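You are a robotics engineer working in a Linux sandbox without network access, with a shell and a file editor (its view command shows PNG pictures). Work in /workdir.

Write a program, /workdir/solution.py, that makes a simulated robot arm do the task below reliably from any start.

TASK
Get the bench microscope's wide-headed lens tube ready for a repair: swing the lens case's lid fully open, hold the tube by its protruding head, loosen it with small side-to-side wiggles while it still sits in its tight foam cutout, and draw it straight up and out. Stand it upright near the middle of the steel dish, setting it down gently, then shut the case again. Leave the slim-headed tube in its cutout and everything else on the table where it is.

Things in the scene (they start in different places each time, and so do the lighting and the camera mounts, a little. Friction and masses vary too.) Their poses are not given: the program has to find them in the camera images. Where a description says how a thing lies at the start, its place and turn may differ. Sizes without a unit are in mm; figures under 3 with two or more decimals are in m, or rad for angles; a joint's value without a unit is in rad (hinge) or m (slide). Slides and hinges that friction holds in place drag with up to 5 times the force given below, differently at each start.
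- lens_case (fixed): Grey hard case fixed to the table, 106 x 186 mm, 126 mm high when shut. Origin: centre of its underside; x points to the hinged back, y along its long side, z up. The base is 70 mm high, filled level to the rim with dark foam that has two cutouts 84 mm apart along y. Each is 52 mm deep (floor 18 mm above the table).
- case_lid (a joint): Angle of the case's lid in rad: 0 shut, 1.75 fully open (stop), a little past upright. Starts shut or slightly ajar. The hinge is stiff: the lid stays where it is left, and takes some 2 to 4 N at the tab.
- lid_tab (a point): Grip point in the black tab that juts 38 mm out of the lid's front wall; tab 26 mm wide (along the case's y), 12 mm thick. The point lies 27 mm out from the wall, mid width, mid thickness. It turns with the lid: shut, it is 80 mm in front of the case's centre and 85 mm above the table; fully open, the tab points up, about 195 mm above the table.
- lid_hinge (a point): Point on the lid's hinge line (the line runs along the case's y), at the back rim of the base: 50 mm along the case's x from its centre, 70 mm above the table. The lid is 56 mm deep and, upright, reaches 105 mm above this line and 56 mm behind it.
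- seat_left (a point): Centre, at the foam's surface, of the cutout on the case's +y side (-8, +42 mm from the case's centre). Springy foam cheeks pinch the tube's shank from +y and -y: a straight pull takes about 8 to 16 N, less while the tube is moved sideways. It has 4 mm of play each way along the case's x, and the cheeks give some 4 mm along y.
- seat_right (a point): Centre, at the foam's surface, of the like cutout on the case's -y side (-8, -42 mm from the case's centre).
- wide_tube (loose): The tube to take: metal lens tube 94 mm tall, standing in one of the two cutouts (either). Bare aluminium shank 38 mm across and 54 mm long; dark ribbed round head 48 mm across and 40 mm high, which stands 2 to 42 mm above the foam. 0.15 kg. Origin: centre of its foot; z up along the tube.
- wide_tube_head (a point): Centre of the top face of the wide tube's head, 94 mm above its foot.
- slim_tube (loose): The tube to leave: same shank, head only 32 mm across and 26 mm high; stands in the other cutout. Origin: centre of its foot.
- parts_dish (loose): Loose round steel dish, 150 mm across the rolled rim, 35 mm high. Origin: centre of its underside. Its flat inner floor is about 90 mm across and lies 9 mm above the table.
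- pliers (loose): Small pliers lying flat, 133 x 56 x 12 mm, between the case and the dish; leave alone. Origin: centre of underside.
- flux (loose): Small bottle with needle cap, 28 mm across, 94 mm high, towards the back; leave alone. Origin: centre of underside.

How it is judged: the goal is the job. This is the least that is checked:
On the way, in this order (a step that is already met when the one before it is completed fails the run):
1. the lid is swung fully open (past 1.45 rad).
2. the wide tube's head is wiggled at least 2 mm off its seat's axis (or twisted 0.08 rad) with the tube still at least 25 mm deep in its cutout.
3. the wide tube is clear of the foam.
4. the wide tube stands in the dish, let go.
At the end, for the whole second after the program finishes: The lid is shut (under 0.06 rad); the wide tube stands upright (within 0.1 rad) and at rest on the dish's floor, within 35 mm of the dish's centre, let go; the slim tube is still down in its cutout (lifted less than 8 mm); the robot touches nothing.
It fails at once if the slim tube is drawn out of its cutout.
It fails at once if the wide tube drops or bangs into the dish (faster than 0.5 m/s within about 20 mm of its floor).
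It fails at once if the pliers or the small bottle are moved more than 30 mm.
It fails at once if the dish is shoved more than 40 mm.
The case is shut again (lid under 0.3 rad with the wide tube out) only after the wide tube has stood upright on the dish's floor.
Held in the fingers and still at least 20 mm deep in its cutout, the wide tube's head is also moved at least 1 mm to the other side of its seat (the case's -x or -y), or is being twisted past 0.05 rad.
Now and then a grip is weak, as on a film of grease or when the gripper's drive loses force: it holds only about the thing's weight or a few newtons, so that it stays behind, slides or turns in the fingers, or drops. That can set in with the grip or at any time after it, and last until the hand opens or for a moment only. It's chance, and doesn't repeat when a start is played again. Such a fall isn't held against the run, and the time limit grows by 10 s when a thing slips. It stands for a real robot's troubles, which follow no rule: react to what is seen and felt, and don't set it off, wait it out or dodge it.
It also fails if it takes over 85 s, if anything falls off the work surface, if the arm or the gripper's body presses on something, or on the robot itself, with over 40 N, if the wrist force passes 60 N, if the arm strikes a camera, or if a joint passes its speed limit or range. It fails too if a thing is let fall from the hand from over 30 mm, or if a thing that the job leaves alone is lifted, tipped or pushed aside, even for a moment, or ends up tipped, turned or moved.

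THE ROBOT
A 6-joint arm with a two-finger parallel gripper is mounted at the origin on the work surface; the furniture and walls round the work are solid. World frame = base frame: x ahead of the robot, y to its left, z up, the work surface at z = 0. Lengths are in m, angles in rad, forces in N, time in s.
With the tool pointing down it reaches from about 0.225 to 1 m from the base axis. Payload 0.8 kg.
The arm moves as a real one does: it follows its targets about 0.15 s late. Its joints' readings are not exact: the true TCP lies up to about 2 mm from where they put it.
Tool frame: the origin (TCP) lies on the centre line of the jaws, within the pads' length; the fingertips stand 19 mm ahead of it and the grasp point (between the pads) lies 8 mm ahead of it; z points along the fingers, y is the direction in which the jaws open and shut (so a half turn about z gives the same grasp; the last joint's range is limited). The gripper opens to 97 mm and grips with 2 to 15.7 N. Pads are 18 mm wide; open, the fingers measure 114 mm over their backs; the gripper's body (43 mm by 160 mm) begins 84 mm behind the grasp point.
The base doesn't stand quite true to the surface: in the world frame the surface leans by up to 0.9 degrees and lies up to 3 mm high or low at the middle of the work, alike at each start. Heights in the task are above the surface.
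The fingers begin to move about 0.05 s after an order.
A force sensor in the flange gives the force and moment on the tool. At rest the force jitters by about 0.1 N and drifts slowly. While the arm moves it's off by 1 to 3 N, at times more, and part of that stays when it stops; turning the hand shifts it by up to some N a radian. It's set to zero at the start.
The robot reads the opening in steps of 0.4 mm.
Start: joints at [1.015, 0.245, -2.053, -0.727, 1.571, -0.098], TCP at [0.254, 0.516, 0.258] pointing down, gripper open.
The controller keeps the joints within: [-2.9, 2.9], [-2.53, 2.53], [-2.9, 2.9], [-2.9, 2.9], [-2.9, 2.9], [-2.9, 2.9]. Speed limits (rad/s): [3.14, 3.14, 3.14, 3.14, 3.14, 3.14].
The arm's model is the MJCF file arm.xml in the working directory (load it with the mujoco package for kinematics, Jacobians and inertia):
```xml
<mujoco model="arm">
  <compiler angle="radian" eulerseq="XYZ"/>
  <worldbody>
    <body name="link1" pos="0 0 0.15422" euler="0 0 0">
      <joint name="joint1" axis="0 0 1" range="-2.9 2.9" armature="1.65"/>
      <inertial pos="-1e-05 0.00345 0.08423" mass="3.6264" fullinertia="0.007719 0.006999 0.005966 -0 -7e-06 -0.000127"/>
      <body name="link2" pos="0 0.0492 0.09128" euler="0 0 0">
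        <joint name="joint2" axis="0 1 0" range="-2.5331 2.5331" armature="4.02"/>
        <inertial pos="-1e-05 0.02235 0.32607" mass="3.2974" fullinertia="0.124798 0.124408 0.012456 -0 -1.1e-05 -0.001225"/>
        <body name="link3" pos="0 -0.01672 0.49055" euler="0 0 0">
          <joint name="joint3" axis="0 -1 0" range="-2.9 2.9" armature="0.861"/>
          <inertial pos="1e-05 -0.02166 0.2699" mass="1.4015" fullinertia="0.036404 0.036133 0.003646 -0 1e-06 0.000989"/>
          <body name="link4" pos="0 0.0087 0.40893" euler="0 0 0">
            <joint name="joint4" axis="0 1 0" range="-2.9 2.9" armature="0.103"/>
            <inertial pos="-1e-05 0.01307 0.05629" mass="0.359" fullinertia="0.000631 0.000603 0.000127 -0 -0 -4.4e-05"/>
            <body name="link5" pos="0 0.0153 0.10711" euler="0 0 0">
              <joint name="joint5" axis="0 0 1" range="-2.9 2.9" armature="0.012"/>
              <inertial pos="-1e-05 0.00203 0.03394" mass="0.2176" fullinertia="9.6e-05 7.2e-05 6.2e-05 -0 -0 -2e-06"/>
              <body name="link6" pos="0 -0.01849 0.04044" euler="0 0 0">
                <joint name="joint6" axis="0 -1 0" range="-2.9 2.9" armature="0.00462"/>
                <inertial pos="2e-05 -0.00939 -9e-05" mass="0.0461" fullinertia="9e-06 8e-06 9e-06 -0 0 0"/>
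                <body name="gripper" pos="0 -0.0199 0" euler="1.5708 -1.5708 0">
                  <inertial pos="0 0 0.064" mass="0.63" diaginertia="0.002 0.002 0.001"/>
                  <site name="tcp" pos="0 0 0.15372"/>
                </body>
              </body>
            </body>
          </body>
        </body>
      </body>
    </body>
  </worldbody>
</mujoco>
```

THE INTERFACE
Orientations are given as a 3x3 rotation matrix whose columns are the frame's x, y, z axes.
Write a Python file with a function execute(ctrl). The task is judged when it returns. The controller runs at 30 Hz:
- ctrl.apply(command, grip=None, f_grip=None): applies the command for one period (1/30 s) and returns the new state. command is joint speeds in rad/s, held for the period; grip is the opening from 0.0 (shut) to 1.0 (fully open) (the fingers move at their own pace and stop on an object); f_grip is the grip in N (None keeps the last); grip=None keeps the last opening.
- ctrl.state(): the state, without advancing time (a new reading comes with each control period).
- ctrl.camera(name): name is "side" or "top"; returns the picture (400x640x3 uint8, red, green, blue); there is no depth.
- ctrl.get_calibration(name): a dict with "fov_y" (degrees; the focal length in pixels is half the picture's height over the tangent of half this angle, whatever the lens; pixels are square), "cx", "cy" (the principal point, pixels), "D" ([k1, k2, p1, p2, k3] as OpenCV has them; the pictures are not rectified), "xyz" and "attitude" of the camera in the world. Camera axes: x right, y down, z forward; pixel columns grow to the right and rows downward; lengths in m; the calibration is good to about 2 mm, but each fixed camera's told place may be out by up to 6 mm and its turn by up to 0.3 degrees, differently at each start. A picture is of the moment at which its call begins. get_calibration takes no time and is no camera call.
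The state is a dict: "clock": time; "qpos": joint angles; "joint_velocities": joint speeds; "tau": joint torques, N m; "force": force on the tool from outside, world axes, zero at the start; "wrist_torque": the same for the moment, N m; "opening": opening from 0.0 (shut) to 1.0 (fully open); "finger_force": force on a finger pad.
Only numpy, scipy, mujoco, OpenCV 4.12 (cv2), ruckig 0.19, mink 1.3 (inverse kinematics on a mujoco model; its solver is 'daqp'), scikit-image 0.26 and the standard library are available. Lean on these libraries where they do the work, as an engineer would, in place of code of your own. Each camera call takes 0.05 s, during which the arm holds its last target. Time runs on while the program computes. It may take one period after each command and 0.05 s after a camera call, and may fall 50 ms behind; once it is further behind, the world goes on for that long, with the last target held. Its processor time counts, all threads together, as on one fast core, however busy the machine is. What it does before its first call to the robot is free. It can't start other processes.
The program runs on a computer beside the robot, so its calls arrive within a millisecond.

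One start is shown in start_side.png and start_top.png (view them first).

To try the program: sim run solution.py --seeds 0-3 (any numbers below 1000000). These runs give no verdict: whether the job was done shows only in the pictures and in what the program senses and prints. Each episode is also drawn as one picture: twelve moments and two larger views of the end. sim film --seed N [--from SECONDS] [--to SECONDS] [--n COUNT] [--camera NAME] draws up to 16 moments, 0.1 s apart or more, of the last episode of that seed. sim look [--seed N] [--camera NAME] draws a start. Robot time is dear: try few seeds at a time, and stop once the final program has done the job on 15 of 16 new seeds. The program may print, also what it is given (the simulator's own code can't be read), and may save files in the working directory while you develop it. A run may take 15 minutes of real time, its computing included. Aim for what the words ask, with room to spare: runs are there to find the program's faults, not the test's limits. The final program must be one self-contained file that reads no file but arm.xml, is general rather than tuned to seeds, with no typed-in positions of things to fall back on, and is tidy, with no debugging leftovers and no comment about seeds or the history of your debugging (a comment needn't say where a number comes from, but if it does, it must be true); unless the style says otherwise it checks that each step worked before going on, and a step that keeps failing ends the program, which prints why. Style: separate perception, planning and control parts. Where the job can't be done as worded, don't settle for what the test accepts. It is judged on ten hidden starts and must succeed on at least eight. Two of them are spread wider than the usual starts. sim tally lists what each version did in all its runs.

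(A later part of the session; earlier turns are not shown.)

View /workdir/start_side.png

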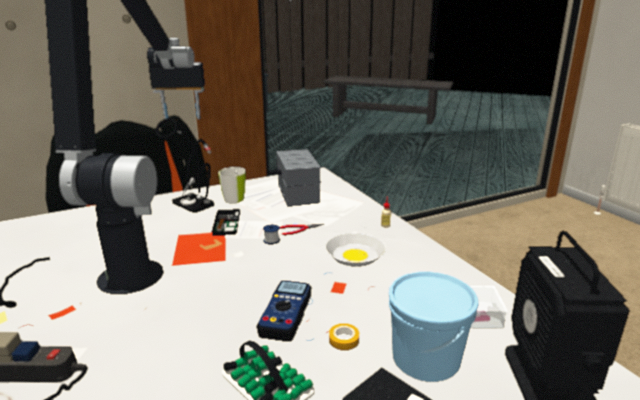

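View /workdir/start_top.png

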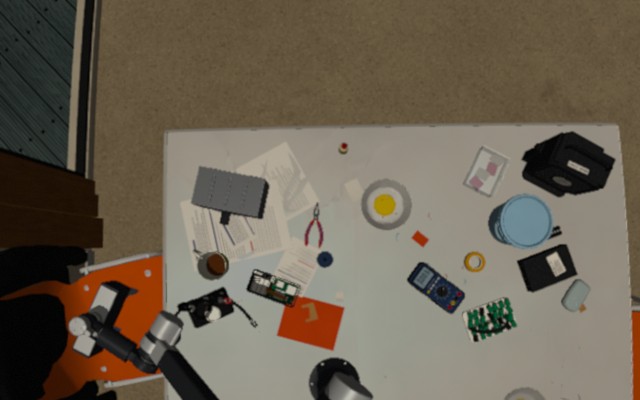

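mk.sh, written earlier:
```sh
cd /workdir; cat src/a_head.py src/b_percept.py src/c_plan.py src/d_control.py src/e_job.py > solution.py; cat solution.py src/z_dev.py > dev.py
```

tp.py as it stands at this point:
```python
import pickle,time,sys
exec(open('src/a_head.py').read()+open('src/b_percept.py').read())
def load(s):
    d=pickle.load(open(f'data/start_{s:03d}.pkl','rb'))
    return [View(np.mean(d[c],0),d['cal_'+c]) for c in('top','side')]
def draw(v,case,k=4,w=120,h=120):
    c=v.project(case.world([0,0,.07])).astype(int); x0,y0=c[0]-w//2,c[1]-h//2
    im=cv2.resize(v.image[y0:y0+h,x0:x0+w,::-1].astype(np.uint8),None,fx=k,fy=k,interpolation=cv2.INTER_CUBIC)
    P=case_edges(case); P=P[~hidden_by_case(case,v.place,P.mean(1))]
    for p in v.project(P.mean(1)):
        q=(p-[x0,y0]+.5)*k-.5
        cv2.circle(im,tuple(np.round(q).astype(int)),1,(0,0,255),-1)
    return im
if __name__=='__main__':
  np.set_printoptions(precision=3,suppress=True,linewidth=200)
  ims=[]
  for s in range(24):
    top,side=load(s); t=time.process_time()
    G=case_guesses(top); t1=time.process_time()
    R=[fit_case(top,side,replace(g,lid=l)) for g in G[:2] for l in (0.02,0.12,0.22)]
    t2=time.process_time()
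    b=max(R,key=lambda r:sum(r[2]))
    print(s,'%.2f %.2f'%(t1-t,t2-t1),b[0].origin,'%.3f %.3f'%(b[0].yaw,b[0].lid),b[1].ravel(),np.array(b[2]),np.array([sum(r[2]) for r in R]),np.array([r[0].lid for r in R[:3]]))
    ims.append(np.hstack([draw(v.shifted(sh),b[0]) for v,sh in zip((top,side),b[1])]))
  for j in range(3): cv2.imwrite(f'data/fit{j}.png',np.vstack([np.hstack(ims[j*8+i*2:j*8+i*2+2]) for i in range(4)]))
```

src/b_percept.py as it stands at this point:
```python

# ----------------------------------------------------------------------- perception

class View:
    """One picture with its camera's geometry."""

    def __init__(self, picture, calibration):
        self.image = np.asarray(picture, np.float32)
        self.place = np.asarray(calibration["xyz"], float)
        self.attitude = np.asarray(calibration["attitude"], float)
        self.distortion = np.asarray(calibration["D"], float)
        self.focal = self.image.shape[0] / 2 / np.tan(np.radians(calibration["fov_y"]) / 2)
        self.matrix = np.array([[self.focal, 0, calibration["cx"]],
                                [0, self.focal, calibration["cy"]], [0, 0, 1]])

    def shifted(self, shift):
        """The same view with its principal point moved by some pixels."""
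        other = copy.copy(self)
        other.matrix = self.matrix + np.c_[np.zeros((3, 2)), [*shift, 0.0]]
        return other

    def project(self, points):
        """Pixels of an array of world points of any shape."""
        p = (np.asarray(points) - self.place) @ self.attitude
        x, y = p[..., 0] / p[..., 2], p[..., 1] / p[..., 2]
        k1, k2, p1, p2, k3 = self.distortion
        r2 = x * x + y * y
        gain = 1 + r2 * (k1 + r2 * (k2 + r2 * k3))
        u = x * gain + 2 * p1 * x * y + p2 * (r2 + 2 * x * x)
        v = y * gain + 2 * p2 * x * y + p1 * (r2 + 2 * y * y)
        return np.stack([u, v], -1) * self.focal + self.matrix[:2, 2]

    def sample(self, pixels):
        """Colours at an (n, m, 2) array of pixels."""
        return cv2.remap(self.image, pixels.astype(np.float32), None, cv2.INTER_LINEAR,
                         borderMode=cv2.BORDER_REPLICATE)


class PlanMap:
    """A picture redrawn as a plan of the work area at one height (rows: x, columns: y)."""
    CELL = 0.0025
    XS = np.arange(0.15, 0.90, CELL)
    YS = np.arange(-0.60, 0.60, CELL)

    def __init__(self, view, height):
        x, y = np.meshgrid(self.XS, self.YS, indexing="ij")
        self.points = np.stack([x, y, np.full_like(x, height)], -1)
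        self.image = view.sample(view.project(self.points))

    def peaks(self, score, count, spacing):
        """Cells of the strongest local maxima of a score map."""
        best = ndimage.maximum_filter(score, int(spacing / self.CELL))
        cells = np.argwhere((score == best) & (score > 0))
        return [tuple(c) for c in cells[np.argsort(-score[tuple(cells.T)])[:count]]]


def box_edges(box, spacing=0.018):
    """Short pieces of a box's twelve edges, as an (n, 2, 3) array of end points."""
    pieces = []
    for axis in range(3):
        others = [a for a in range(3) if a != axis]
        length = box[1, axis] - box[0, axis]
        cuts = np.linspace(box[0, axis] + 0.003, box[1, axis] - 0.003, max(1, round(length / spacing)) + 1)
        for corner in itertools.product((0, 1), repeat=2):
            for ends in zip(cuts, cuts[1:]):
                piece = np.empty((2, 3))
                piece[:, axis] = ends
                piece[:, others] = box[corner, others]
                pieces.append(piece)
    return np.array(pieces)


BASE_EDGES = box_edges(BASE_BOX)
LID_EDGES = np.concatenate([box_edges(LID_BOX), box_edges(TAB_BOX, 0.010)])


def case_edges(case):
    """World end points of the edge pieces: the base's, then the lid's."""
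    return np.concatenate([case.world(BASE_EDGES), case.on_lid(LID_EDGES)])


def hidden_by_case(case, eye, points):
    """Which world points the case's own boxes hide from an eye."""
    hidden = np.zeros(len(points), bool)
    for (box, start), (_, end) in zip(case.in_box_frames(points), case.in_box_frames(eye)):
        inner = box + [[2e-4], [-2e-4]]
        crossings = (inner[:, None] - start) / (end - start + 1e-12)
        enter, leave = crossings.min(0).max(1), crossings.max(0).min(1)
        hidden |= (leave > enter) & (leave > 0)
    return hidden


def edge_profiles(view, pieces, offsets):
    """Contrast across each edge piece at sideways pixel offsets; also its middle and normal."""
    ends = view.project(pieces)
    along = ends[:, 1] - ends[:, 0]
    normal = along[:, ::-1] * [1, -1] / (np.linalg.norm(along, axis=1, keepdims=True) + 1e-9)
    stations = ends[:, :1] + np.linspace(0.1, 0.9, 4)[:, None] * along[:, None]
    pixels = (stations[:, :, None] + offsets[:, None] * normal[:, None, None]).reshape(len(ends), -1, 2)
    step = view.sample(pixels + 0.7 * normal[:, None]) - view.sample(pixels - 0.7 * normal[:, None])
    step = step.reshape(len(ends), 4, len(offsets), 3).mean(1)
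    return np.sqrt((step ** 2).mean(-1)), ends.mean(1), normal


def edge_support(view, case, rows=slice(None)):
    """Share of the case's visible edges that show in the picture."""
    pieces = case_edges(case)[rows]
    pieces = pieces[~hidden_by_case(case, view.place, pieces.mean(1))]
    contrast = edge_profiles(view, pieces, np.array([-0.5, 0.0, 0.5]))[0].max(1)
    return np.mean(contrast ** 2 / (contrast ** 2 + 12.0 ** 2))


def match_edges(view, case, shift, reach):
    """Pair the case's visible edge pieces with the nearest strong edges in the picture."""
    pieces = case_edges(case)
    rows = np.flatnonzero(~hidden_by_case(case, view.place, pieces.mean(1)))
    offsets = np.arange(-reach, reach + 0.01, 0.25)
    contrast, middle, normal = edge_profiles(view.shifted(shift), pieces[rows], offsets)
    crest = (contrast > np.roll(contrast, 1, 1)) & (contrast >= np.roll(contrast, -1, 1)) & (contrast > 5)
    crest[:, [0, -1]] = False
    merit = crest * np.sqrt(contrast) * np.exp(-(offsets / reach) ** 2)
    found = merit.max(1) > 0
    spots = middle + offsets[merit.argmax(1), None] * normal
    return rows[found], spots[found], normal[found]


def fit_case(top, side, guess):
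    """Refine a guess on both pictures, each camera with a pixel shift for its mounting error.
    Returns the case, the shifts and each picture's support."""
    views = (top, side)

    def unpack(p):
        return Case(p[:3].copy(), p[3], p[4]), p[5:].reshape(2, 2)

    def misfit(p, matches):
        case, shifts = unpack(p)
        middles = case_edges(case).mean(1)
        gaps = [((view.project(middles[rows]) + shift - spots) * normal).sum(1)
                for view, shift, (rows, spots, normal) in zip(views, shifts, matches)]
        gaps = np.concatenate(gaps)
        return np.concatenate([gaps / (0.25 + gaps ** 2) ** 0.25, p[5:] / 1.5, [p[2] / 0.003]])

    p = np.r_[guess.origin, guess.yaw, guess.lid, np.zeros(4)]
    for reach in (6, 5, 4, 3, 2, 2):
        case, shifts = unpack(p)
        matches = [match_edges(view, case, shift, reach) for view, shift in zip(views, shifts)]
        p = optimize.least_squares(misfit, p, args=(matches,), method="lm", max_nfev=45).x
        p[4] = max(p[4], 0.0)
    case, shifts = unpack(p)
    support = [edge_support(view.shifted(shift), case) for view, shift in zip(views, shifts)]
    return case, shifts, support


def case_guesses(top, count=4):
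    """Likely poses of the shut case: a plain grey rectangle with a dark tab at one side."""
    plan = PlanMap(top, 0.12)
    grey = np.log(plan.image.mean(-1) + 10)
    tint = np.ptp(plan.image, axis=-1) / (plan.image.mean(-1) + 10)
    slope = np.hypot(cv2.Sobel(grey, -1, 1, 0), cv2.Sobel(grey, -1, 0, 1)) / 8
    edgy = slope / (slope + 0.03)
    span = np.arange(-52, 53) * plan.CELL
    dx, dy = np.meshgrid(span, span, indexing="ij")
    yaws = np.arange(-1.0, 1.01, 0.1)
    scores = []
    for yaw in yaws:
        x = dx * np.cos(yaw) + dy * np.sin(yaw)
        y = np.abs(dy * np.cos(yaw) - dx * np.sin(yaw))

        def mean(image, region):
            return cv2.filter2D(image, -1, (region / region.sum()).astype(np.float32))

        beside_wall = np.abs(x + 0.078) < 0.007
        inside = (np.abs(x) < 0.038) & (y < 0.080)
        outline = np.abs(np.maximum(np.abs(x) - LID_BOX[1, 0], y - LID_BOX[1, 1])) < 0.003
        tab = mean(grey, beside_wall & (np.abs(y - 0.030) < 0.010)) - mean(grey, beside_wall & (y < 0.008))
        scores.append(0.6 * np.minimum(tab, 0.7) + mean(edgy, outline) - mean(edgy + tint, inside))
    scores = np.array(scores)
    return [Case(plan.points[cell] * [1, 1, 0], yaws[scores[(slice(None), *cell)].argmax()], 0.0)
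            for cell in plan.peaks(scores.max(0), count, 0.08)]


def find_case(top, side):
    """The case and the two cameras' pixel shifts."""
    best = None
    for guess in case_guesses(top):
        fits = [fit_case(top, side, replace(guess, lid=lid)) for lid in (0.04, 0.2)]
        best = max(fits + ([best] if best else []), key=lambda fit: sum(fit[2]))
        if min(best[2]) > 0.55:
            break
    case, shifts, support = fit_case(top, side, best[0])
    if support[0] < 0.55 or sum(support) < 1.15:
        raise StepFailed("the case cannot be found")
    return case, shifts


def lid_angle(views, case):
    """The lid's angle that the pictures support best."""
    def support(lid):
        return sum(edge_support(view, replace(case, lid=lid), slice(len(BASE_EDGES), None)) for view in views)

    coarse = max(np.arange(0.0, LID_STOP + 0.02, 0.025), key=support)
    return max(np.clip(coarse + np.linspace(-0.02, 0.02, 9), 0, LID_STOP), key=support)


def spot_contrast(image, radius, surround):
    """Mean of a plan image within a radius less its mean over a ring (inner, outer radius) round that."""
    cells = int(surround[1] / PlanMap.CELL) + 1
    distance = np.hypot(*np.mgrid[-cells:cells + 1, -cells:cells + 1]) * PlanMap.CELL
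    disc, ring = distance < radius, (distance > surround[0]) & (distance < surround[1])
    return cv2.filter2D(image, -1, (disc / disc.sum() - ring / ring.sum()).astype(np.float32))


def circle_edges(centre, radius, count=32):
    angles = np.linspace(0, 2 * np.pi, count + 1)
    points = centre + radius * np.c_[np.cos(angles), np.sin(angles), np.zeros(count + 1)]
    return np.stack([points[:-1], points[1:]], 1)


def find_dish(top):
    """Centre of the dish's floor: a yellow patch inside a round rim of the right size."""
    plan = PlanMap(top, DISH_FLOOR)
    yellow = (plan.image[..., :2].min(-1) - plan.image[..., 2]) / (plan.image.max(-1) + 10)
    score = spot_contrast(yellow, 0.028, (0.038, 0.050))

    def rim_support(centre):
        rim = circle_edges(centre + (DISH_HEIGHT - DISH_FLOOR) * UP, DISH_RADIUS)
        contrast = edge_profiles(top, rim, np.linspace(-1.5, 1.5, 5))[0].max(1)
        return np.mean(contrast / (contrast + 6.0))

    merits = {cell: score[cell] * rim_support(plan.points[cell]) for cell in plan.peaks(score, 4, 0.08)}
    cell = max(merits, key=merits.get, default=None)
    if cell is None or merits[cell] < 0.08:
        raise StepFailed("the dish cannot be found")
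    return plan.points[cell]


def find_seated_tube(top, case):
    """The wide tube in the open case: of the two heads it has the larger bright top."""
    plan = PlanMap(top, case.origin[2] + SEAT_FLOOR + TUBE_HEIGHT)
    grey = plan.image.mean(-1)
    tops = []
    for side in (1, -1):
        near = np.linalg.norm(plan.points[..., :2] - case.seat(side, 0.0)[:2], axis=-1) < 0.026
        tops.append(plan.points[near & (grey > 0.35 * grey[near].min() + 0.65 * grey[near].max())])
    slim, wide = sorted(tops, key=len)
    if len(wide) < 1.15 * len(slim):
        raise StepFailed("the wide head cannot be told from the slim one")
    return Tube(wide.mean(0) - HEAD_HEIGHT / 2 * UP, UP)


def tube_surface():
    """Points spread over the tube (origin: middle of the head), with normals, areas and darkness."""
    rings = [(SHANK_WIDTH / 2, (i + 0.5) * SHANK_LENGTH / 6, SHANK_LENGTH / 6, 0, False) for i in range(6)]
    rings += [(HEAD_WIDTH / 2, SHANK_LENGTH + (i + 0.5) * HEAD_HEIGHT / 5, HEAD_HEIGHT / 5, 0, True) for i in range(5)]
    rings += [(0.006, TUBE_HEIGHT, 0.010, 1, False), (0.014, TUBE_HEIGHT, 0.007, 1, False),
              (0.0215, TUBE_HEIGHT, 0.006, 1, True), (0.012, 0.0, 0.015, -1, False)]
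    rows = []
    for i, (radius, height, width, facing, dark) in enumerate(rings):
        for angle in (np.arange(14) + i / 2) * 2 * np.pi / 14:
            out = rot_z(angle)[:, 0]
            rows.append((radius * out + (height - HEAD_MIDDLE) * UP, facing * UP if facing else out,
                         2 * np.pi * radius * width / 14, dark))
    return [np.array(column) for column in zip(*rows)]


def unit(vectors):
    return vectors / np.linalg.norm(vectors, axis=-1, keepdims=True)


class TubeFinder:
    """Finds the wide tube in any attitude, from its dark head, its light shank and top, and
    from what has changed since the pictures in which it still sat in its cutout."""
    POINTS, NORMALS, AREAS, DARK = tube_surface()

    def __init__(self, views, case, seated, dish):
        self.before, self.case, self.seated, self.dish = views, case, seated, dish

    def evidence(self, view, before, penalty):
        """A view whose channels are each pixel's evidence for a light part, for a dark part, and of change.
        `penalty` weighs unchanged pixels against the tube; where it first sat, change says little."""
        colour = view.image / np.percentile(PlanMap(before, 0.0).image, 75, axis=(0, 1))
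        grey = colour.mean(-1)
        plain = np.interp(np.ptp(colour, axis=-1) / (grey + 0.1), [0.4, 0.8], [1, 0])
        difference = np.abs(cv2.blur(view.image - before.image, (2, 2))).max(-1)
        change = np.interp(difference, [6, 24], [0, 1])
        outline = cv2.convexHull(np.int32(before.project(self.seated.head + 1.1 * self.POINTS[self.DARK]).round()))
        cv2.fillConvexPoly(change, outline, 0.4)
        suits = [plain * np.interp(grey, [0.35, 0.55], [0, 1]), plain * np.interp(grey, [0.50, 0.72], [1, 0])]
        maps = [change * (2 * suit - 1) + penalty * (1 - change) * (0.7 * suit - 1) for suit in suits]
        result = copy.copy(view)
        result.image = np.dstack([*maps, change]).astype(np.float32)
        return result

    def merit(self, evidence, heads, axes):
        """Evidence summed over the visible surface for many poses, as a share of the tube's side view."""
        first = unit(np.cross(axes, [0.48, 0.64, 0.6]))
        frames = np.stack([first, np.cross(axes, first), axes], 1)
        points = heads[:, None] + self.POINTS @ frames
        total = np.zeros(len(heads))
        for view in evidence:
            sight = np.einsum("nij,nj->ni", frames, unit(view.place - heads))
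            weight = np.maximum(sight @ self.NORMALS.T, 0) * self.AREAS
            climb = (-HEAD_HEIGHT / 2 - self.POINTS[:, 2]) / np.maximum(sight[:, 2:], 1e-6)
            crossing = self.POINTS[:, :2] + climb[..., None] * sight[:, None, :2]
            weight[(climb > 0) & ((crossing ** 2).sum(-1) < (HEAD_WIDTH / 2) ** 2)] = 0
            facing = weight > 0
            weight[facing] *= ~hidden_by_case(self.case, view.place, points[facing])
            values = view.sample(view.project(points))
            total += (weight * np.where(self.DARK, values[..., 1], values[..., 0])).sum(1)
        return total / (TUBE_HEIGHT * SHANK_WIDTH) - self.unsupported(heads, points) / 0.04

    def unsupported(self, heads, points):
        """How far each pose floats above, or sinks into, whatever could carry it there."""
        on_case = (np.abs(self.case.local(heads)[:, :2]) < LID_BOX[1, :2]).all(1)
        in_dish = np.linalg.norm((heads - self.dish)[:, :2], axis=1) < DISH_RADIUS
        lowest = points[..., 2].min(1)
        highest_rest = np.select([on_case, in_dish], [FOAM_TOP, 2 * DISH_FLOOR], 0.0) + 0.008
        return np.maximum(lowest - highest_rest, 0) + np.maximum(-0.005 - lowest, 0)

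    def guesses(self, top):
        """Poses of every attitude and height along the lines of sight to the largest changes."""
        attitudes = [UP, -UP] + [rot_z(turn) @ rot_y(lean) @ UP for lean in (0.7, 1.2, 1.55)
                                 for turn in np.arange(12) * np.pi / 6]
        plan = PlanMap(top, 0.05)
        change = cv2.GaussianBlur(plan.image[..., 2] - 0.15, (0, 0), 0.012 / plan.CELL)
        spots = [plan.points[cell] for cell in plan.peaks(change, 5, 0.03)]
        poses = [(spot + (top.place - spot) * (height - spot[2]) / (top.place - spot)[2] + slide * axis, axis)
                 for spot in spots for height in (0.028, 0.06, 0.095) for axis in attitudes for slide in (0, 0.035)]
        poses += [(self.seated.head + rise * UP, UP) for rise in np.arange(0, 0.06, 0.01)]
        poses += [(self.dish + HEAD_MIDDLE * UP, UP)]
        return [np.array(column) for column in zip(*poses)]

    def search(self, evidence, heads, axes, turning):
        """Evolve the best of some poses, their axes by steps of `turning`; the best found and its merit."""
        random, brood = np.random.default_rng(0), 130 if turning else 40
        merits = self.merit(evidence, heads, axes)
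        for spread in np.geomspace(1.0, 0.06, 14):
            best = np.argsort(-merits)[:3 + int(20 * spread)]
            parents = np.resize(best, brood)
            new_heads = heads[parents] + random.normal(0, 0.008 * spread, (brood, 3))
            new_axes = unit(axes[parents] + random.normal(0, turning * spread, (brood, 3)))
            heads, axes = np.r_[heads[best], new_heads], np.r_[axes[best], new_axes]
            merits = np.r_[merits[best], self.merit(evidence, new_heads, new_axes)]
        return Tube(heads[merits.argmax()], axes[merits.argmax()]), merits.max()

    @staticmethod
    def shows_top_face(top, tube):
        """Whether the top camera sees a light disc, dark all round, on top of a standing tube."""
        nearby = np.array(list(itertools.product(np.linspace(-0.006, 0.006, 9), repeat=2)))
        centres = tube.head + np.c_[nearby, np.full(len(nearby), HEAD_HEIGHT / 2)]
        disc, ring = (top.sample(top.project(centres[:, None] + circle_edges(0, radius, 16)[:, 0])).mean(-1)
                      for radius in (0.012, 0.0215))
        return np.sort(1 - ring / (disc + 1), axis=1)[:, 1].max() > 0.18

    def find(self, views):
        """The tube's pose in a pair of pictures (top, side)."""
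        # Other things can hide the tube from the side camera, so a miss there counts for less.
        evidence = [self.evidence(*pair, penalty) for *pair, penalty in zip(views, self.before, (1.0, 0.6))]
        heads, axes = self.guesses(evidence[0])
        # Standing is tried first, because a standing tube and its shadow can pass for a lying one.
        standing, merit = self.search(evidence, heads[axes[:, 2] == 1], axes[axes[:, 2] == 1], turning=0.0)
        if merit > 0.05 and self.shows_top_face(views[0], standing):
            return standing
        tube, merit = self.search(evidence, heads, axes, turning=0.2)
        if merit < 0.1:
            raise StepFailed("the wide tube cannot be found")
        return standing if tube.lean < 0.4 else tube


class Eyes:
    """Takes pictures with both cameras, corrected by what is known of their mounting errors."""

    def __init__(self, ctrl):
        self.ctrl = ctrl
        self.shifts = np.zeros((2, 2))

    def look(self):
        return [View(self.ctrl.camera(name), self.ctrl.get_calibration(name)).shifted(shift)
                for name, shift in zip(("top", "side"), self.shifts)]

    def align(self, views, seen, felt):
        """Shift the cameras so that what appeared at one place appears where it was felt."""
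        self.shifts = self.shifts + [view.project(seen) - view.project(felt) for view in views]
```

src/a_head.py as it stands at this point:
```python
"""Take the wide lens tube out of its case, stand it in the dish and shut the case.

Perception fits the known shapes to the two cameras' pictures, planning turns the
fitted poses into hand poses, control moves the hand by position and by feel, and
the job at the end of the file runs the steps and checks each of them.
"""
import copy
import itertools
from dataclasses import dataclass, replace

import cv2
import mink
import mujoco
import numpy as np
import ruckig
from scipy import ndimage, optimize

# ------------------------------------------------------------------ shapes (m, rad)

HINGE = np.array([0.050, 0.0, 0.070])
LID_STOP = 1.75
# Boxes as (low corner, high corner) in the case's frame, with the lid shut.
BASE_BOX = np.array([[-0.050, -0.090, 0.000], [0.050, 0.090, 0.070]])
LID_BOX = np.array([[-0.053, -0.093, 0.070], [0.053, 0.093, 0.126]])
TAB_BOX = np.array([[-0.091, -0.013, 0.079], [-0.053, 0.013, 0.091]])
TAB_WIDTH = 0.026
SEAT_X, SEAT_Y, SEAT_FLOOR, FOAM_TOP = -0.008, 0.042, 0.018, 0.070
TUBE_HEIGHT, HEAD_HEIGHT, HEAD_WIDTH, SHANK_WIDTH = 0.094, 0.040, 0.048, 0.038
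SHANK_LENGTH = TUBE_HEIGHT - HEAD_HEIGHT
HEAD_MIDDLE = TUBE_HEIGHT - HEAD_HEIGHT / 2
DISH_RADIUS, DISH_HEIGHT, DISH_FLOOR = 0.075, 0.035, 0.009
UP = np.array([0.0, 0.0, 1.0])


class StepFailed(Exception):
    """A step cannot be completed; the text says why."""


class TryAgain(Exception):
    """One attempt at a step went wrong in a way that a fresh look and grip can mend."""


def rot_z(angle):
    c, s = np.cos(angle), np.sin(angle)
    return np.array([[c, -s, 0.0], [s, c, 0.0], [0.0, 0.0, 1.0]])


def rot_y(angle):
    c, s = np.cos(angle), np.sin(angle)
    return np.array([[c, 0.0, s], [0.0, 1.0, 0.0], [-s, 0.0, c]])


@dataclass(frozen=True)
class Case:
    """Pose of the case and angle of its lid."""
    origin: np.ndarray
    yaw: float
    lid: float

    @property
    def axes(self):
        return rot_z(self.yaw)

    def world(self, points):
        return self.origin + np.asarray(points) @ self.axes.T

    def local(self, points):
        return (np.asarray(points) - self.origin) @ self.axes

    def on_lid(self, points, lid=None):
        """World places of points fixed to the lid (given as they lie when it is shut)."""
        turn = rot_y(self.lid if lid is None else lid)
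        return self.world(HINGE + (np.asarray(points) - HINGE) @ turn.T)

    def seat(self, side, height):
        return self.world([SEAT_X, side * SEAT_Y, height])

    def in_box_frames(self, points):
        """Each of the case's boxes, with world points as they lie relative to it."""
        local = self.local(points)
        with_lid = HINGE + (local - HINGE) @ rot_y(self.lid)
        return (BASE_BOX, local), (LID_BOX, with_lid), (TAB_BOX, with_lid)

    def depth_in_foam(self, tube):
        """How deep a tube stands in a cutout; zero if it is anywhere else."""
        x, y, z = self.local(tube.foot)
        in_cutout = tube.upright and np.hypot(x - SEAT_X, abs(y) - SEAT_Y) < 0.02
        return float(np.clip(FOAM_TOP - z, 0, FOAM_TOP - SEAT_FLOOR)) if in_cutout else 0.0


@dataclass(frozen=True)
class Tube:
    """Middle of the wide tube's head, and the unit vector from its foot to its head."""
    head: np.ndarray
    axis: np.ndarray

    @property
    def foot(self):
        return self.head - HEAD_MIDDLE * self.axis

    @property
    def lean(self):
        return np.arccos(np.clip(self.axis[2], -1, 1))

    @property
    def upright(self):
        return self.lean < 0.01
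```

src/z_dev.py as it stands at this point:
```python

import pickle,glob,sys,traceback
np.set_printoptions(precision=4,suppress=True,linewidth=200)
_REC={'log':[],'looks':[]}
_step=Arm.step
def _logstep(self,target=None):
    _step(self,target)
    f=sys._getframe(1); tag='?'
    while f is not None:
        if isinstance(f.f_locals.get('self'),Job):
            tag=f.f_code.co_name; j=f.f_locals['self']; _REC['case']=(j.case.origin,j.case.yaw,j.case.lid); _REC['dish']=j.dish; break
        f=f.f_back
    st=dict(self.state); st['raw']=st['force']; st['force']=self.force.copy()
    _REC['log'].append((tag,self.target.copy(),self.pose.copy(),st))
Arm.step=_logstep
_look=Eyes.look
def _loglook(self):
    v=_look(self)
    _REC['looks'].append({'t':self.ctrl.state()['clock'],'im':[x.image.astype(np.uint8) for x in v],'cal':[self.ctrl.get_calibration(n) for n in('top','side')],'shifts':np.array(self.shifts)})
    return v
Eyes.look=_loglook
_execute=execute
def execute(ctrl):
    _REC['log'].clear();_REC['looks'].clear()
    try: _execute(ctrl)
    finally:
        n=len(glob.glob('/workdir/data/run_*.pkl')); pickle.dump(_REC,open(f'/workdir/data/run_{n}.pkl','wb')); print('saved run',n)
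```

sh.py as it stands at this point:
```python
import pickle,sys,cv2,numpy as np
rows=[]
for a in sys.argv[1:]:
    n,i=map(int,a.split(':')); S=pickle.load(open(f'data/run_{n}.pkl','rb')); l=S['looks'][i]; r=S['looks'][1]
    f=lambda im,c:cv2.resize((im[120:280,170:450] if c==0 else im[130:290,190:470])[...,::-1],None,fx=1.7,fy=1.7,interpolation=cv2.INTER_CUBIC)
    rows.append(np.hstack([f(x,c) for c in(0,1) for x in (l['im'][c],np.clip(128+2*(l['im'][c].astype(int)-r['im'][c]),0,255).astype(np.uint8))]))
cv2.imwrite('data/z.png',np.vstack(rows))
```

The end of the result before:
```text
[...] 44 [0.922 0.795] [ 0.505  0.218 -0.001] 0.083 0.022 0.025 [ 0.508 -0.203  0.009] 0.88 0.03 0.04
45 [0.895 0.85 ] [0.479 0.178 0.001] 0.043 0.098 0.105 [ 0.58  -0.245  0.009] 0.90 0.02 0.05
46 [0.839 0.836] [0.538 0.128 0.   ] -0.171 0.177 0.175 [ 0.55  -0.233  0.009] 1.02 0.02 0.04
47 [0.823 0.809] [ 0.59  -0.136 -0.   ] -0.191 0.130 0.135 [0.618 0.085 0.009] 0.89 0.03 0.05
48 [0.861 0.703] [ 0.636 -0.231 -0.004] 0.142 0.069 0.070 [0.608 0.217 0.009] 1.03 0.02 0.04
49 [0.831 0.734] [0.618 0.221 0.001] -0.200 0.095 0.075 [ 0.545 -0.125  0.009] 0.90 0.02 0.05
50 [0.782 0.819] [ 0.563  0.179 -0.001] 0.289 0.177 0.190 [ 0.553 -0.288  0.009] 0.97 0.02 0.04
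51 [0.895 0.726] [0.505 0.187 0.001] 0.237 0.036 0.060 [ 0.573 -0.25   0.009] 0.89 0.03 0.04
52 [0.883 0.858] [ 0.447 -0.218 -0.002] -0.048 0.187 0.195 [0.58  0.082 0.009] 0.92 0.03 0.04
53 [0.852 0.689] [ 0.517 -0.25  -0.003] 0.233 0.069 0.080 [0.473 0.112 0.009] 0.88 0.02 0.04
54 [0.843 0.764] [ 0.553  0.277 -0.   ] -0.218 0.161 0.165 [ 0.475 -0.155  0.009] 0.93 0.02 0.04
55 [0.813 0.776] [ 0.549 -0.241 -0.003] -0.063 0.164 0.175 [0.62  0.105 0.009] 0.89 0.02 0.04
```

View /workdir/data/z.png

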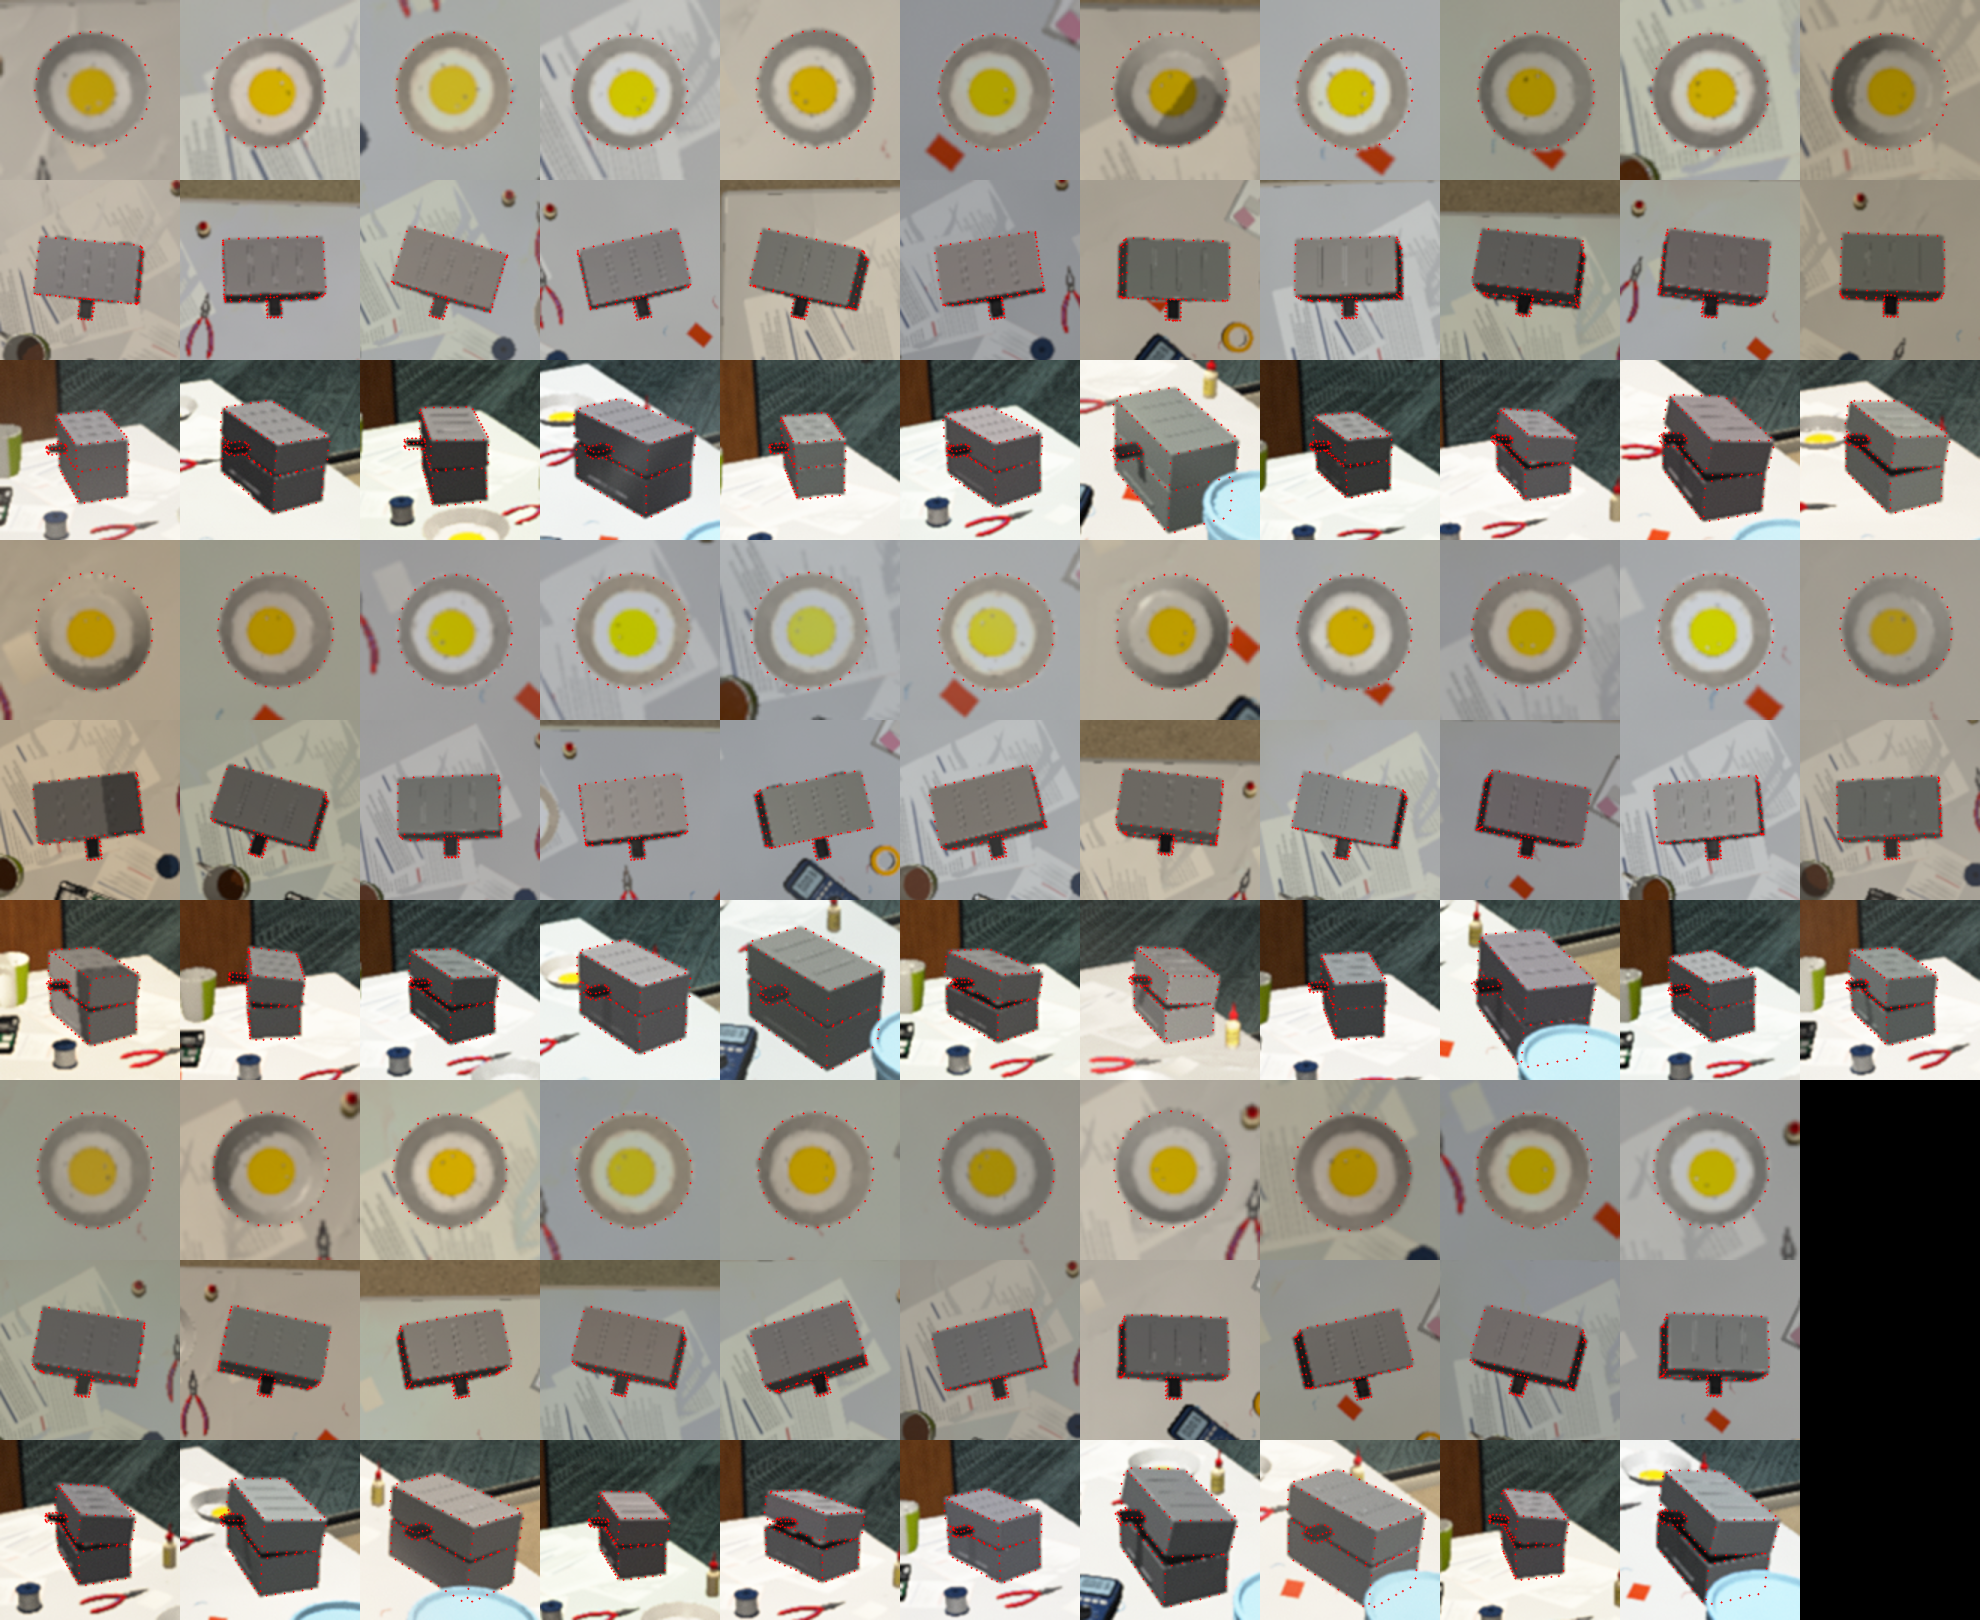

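```bash
cd /workdir; python - <<'E'
s=open('src/b_percept.py').read()
i=s.index("def find_seated_tube"); j=s.index("def tube_surface")
s=s[:i]+'''def light_disc(top, centre, radius):
    """Look near a point for a level light disc that is dark all round. Returns how marked its
    edge is over most of the way round (a ratio, so a shadow does not matter), and its centre."""
    nearby = np.array([(*xy, 0) for xy in itertools.product(np.linspace(-0.006, 0.006, 13), repeat=2)])
    inside, outside = (top.sample(top.project((centre + nearby)[:, None] + circle_edges(0, r, 24)[:, 0])).mean(-1)
                       for r in (radius - 0.0035, radius + 0.0035))
    edge = np.sort(1 - outside / (inside + 1), axis=1)[:, 2:14].mean(1)
    return edge.max(), centre + nearby[edge.argmax()]


def find_seated_tube(top, case):
    """The wide tube in the open case, told from the slim one by the size of its light top."""
    heads = []
    for side in (1, -1):
        wide, centre = light_disc(top, case.seat(side, SEAT_FLOOR + TUBE_HEIGHT), WIDE_DISC)
        slim, _ = light_disc(top, case.seat(side, SEAT_FLOOR + SLIM_HEIGHT), SLIM_DISC)
        heads.append((wide - slim, centre))
    wideness, centre = max(heads, key=lambda head: head[0])
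    if wideness < 0.05:
        raise StepFailed("the wide head cannot be told from the slim one")
    return Tube(centre - HEAD_HEIGHT / 2 * UP, UP)


'''+s[j:]
i=s.index("    @staticmethod\n    def shows_top_face"); j=s.index("    def find(self, views)")
s=s[:i]+s[j:]
s=s.replace("if merit > 0.05 and self.shows_top_face(views[0], standing):","if merit > 0.05 and light_disc(views[0], standing.head + HEAD_HEIGHT / 2 * UP, WIDE_DISC)[0] > 0.22:")
open('src/b_percept.py','w').write(s)
s=open('src/a_head.py').read()
s=s.replace("DISH_RADIUS,","SLIM_HEIGHT = 0.080\nWIDE_DISC, SLIM_DISC = 0.018, 0.012   # radii of the light discs on top of the two heads\nDISH_RADIUS,",1)
open('src/a_head.py','w').write(s)
E
cat > t10.py <<'E'
from tp import *
import glob
np.set_printoptions(precision=3,suppress=True,linewidth=200)
rng=np.random.default_rng(0)
for n in range(len(glob.glob('data/run_*'))):
    S=pickle.load(open(f'data/run_{n}.pkl','rb'))
    V=lambda l:[View(im,c).shifted(s) for im,c,s in zip(l['im'],l['cal'],l['shifts'])]
    case=Case(S['case'][0],S['case'][1],1.75); VS=[V(l) for l in S['looks']]; op=[v for v in VS[1:] if lid_angle(v,case)>1.6]; top=op[0][0]
    sc=[[light_disc(top,case.seat(sd,.018+h),r)[0] for h,r in((.094,WIDE_DISC),(.08,SLIM_DISC))] for sd in(1,-1)]
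    T=find_seated_tube(top,case); worst=0
    for k in range(30):
        v=copy.copy(top);c=top.project(T.head+[0,0,.02])+rng.normal(0,3,2);a=rng.uniform(0,6.3);yy,xx=np.mgrid[:400,:640]
        v.image=(top.image*np.interp((xx-c[0])*np.cos(a)+(yy-c[1])*np.sin(a),[-.7,.7],[1,.45])[...,None]).astype(np.float32)
        try: worst=max(worst,np.linalg.norm(find_seated_tube(v,case).head-T.head))
        except StepFailed: worst=9
    F=TubeFinder(op[0],case,T,S['dish']);out=[]
    for v in op[1:]:
        ev=[F.evidence(*p,pen) for *p,pen in zip(v,F.before,(1,.6))];h,a=F.guesses(ev[0]);st,m=F.search(ev,h[a[:,2]==1],a[a[:,2]==1],0.)
        out.append('%.2f/%.2f'%(m,light_disc(v[0],st.head+.02*UP,WIDE_DISC)[0]))
    print(n,np.array(sc).ravel(),case.local(T.head)*1e3,'shadow err %.4f'%worst,out)
E
python t10.py; sh mk.sh; wc -l src/[a-e]_*.py
```

```text
0 [0.515 0.101 0.564 0.508] [-8.045 41.001 92.   ] shadow err 0.0050 ['1.20/0.39']
1 [0.5   0.634 0.562 0.171] [ -6.063 -41.5    92.   ] shadow err 0.0020 ['1.46/0.53']
2 [0.469 0.477 0.475 0.124] [ -7.088 -40.919  92.   ] shadow err 0.0032 ['0.14/-0.01']
3 [0.489 0.122 0.557 0.528] [-6.851 41.176 92.   ] shadow err 0.0779 ['0.10/0.09']
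4 [0.572 0.589 0.582 0.186] [ -6.357 -40.484  92.   ] shadow err 0.0022 ['1.40/0.54']
5 [0.513 0.137 0.636 0.484] [-6.683 43.807 92.   ] shadow err 0.0892 ['1.29/0.46']
6 [0.492 0.6   0.578 0.184] [ -7.175 -43.149  92.   ] shadow err 0.0022 ['0.92/0.45']
7 [0.468 0.5   0.519 0.145] [ -7.237 -40.809  92.   ] shadow err 0.0022 ['1.28/0.46', '1.26/0.47', '1.25/0.47', '1.26/0.49']
8 [0.493 0.599 0.578 0.184] [ -7.175 -43.149  92.   ] shadow err 0.0032 ['0.47/0.59', '0.95/0.45']
9 [0.47  0.476 0.475 0.125] [ -7.088 -40.919  92.   ] shadow err 0.0014 ['0.12/0.05', '1.15/0.40']
10 [0.499 0.172 0.374 0.531] [-6.824 41.215 92.   ] shadow err 0.0036 ['0.20/0.04', '0.20/0.04', '1.20/0.45']
11 [0.49  0.117 0.308 0.508] [-6.021 42.291 92.   ] shadow err 0.0022 ['0.16/0.02', '0.11/-0.05', '1.43/0.43']
  110 src/a_head.py
  383 src/b_percept.py
  197 src/c_plan.py
  155 src/d_control.py
  235 src/e_job.py
 1080 total
```

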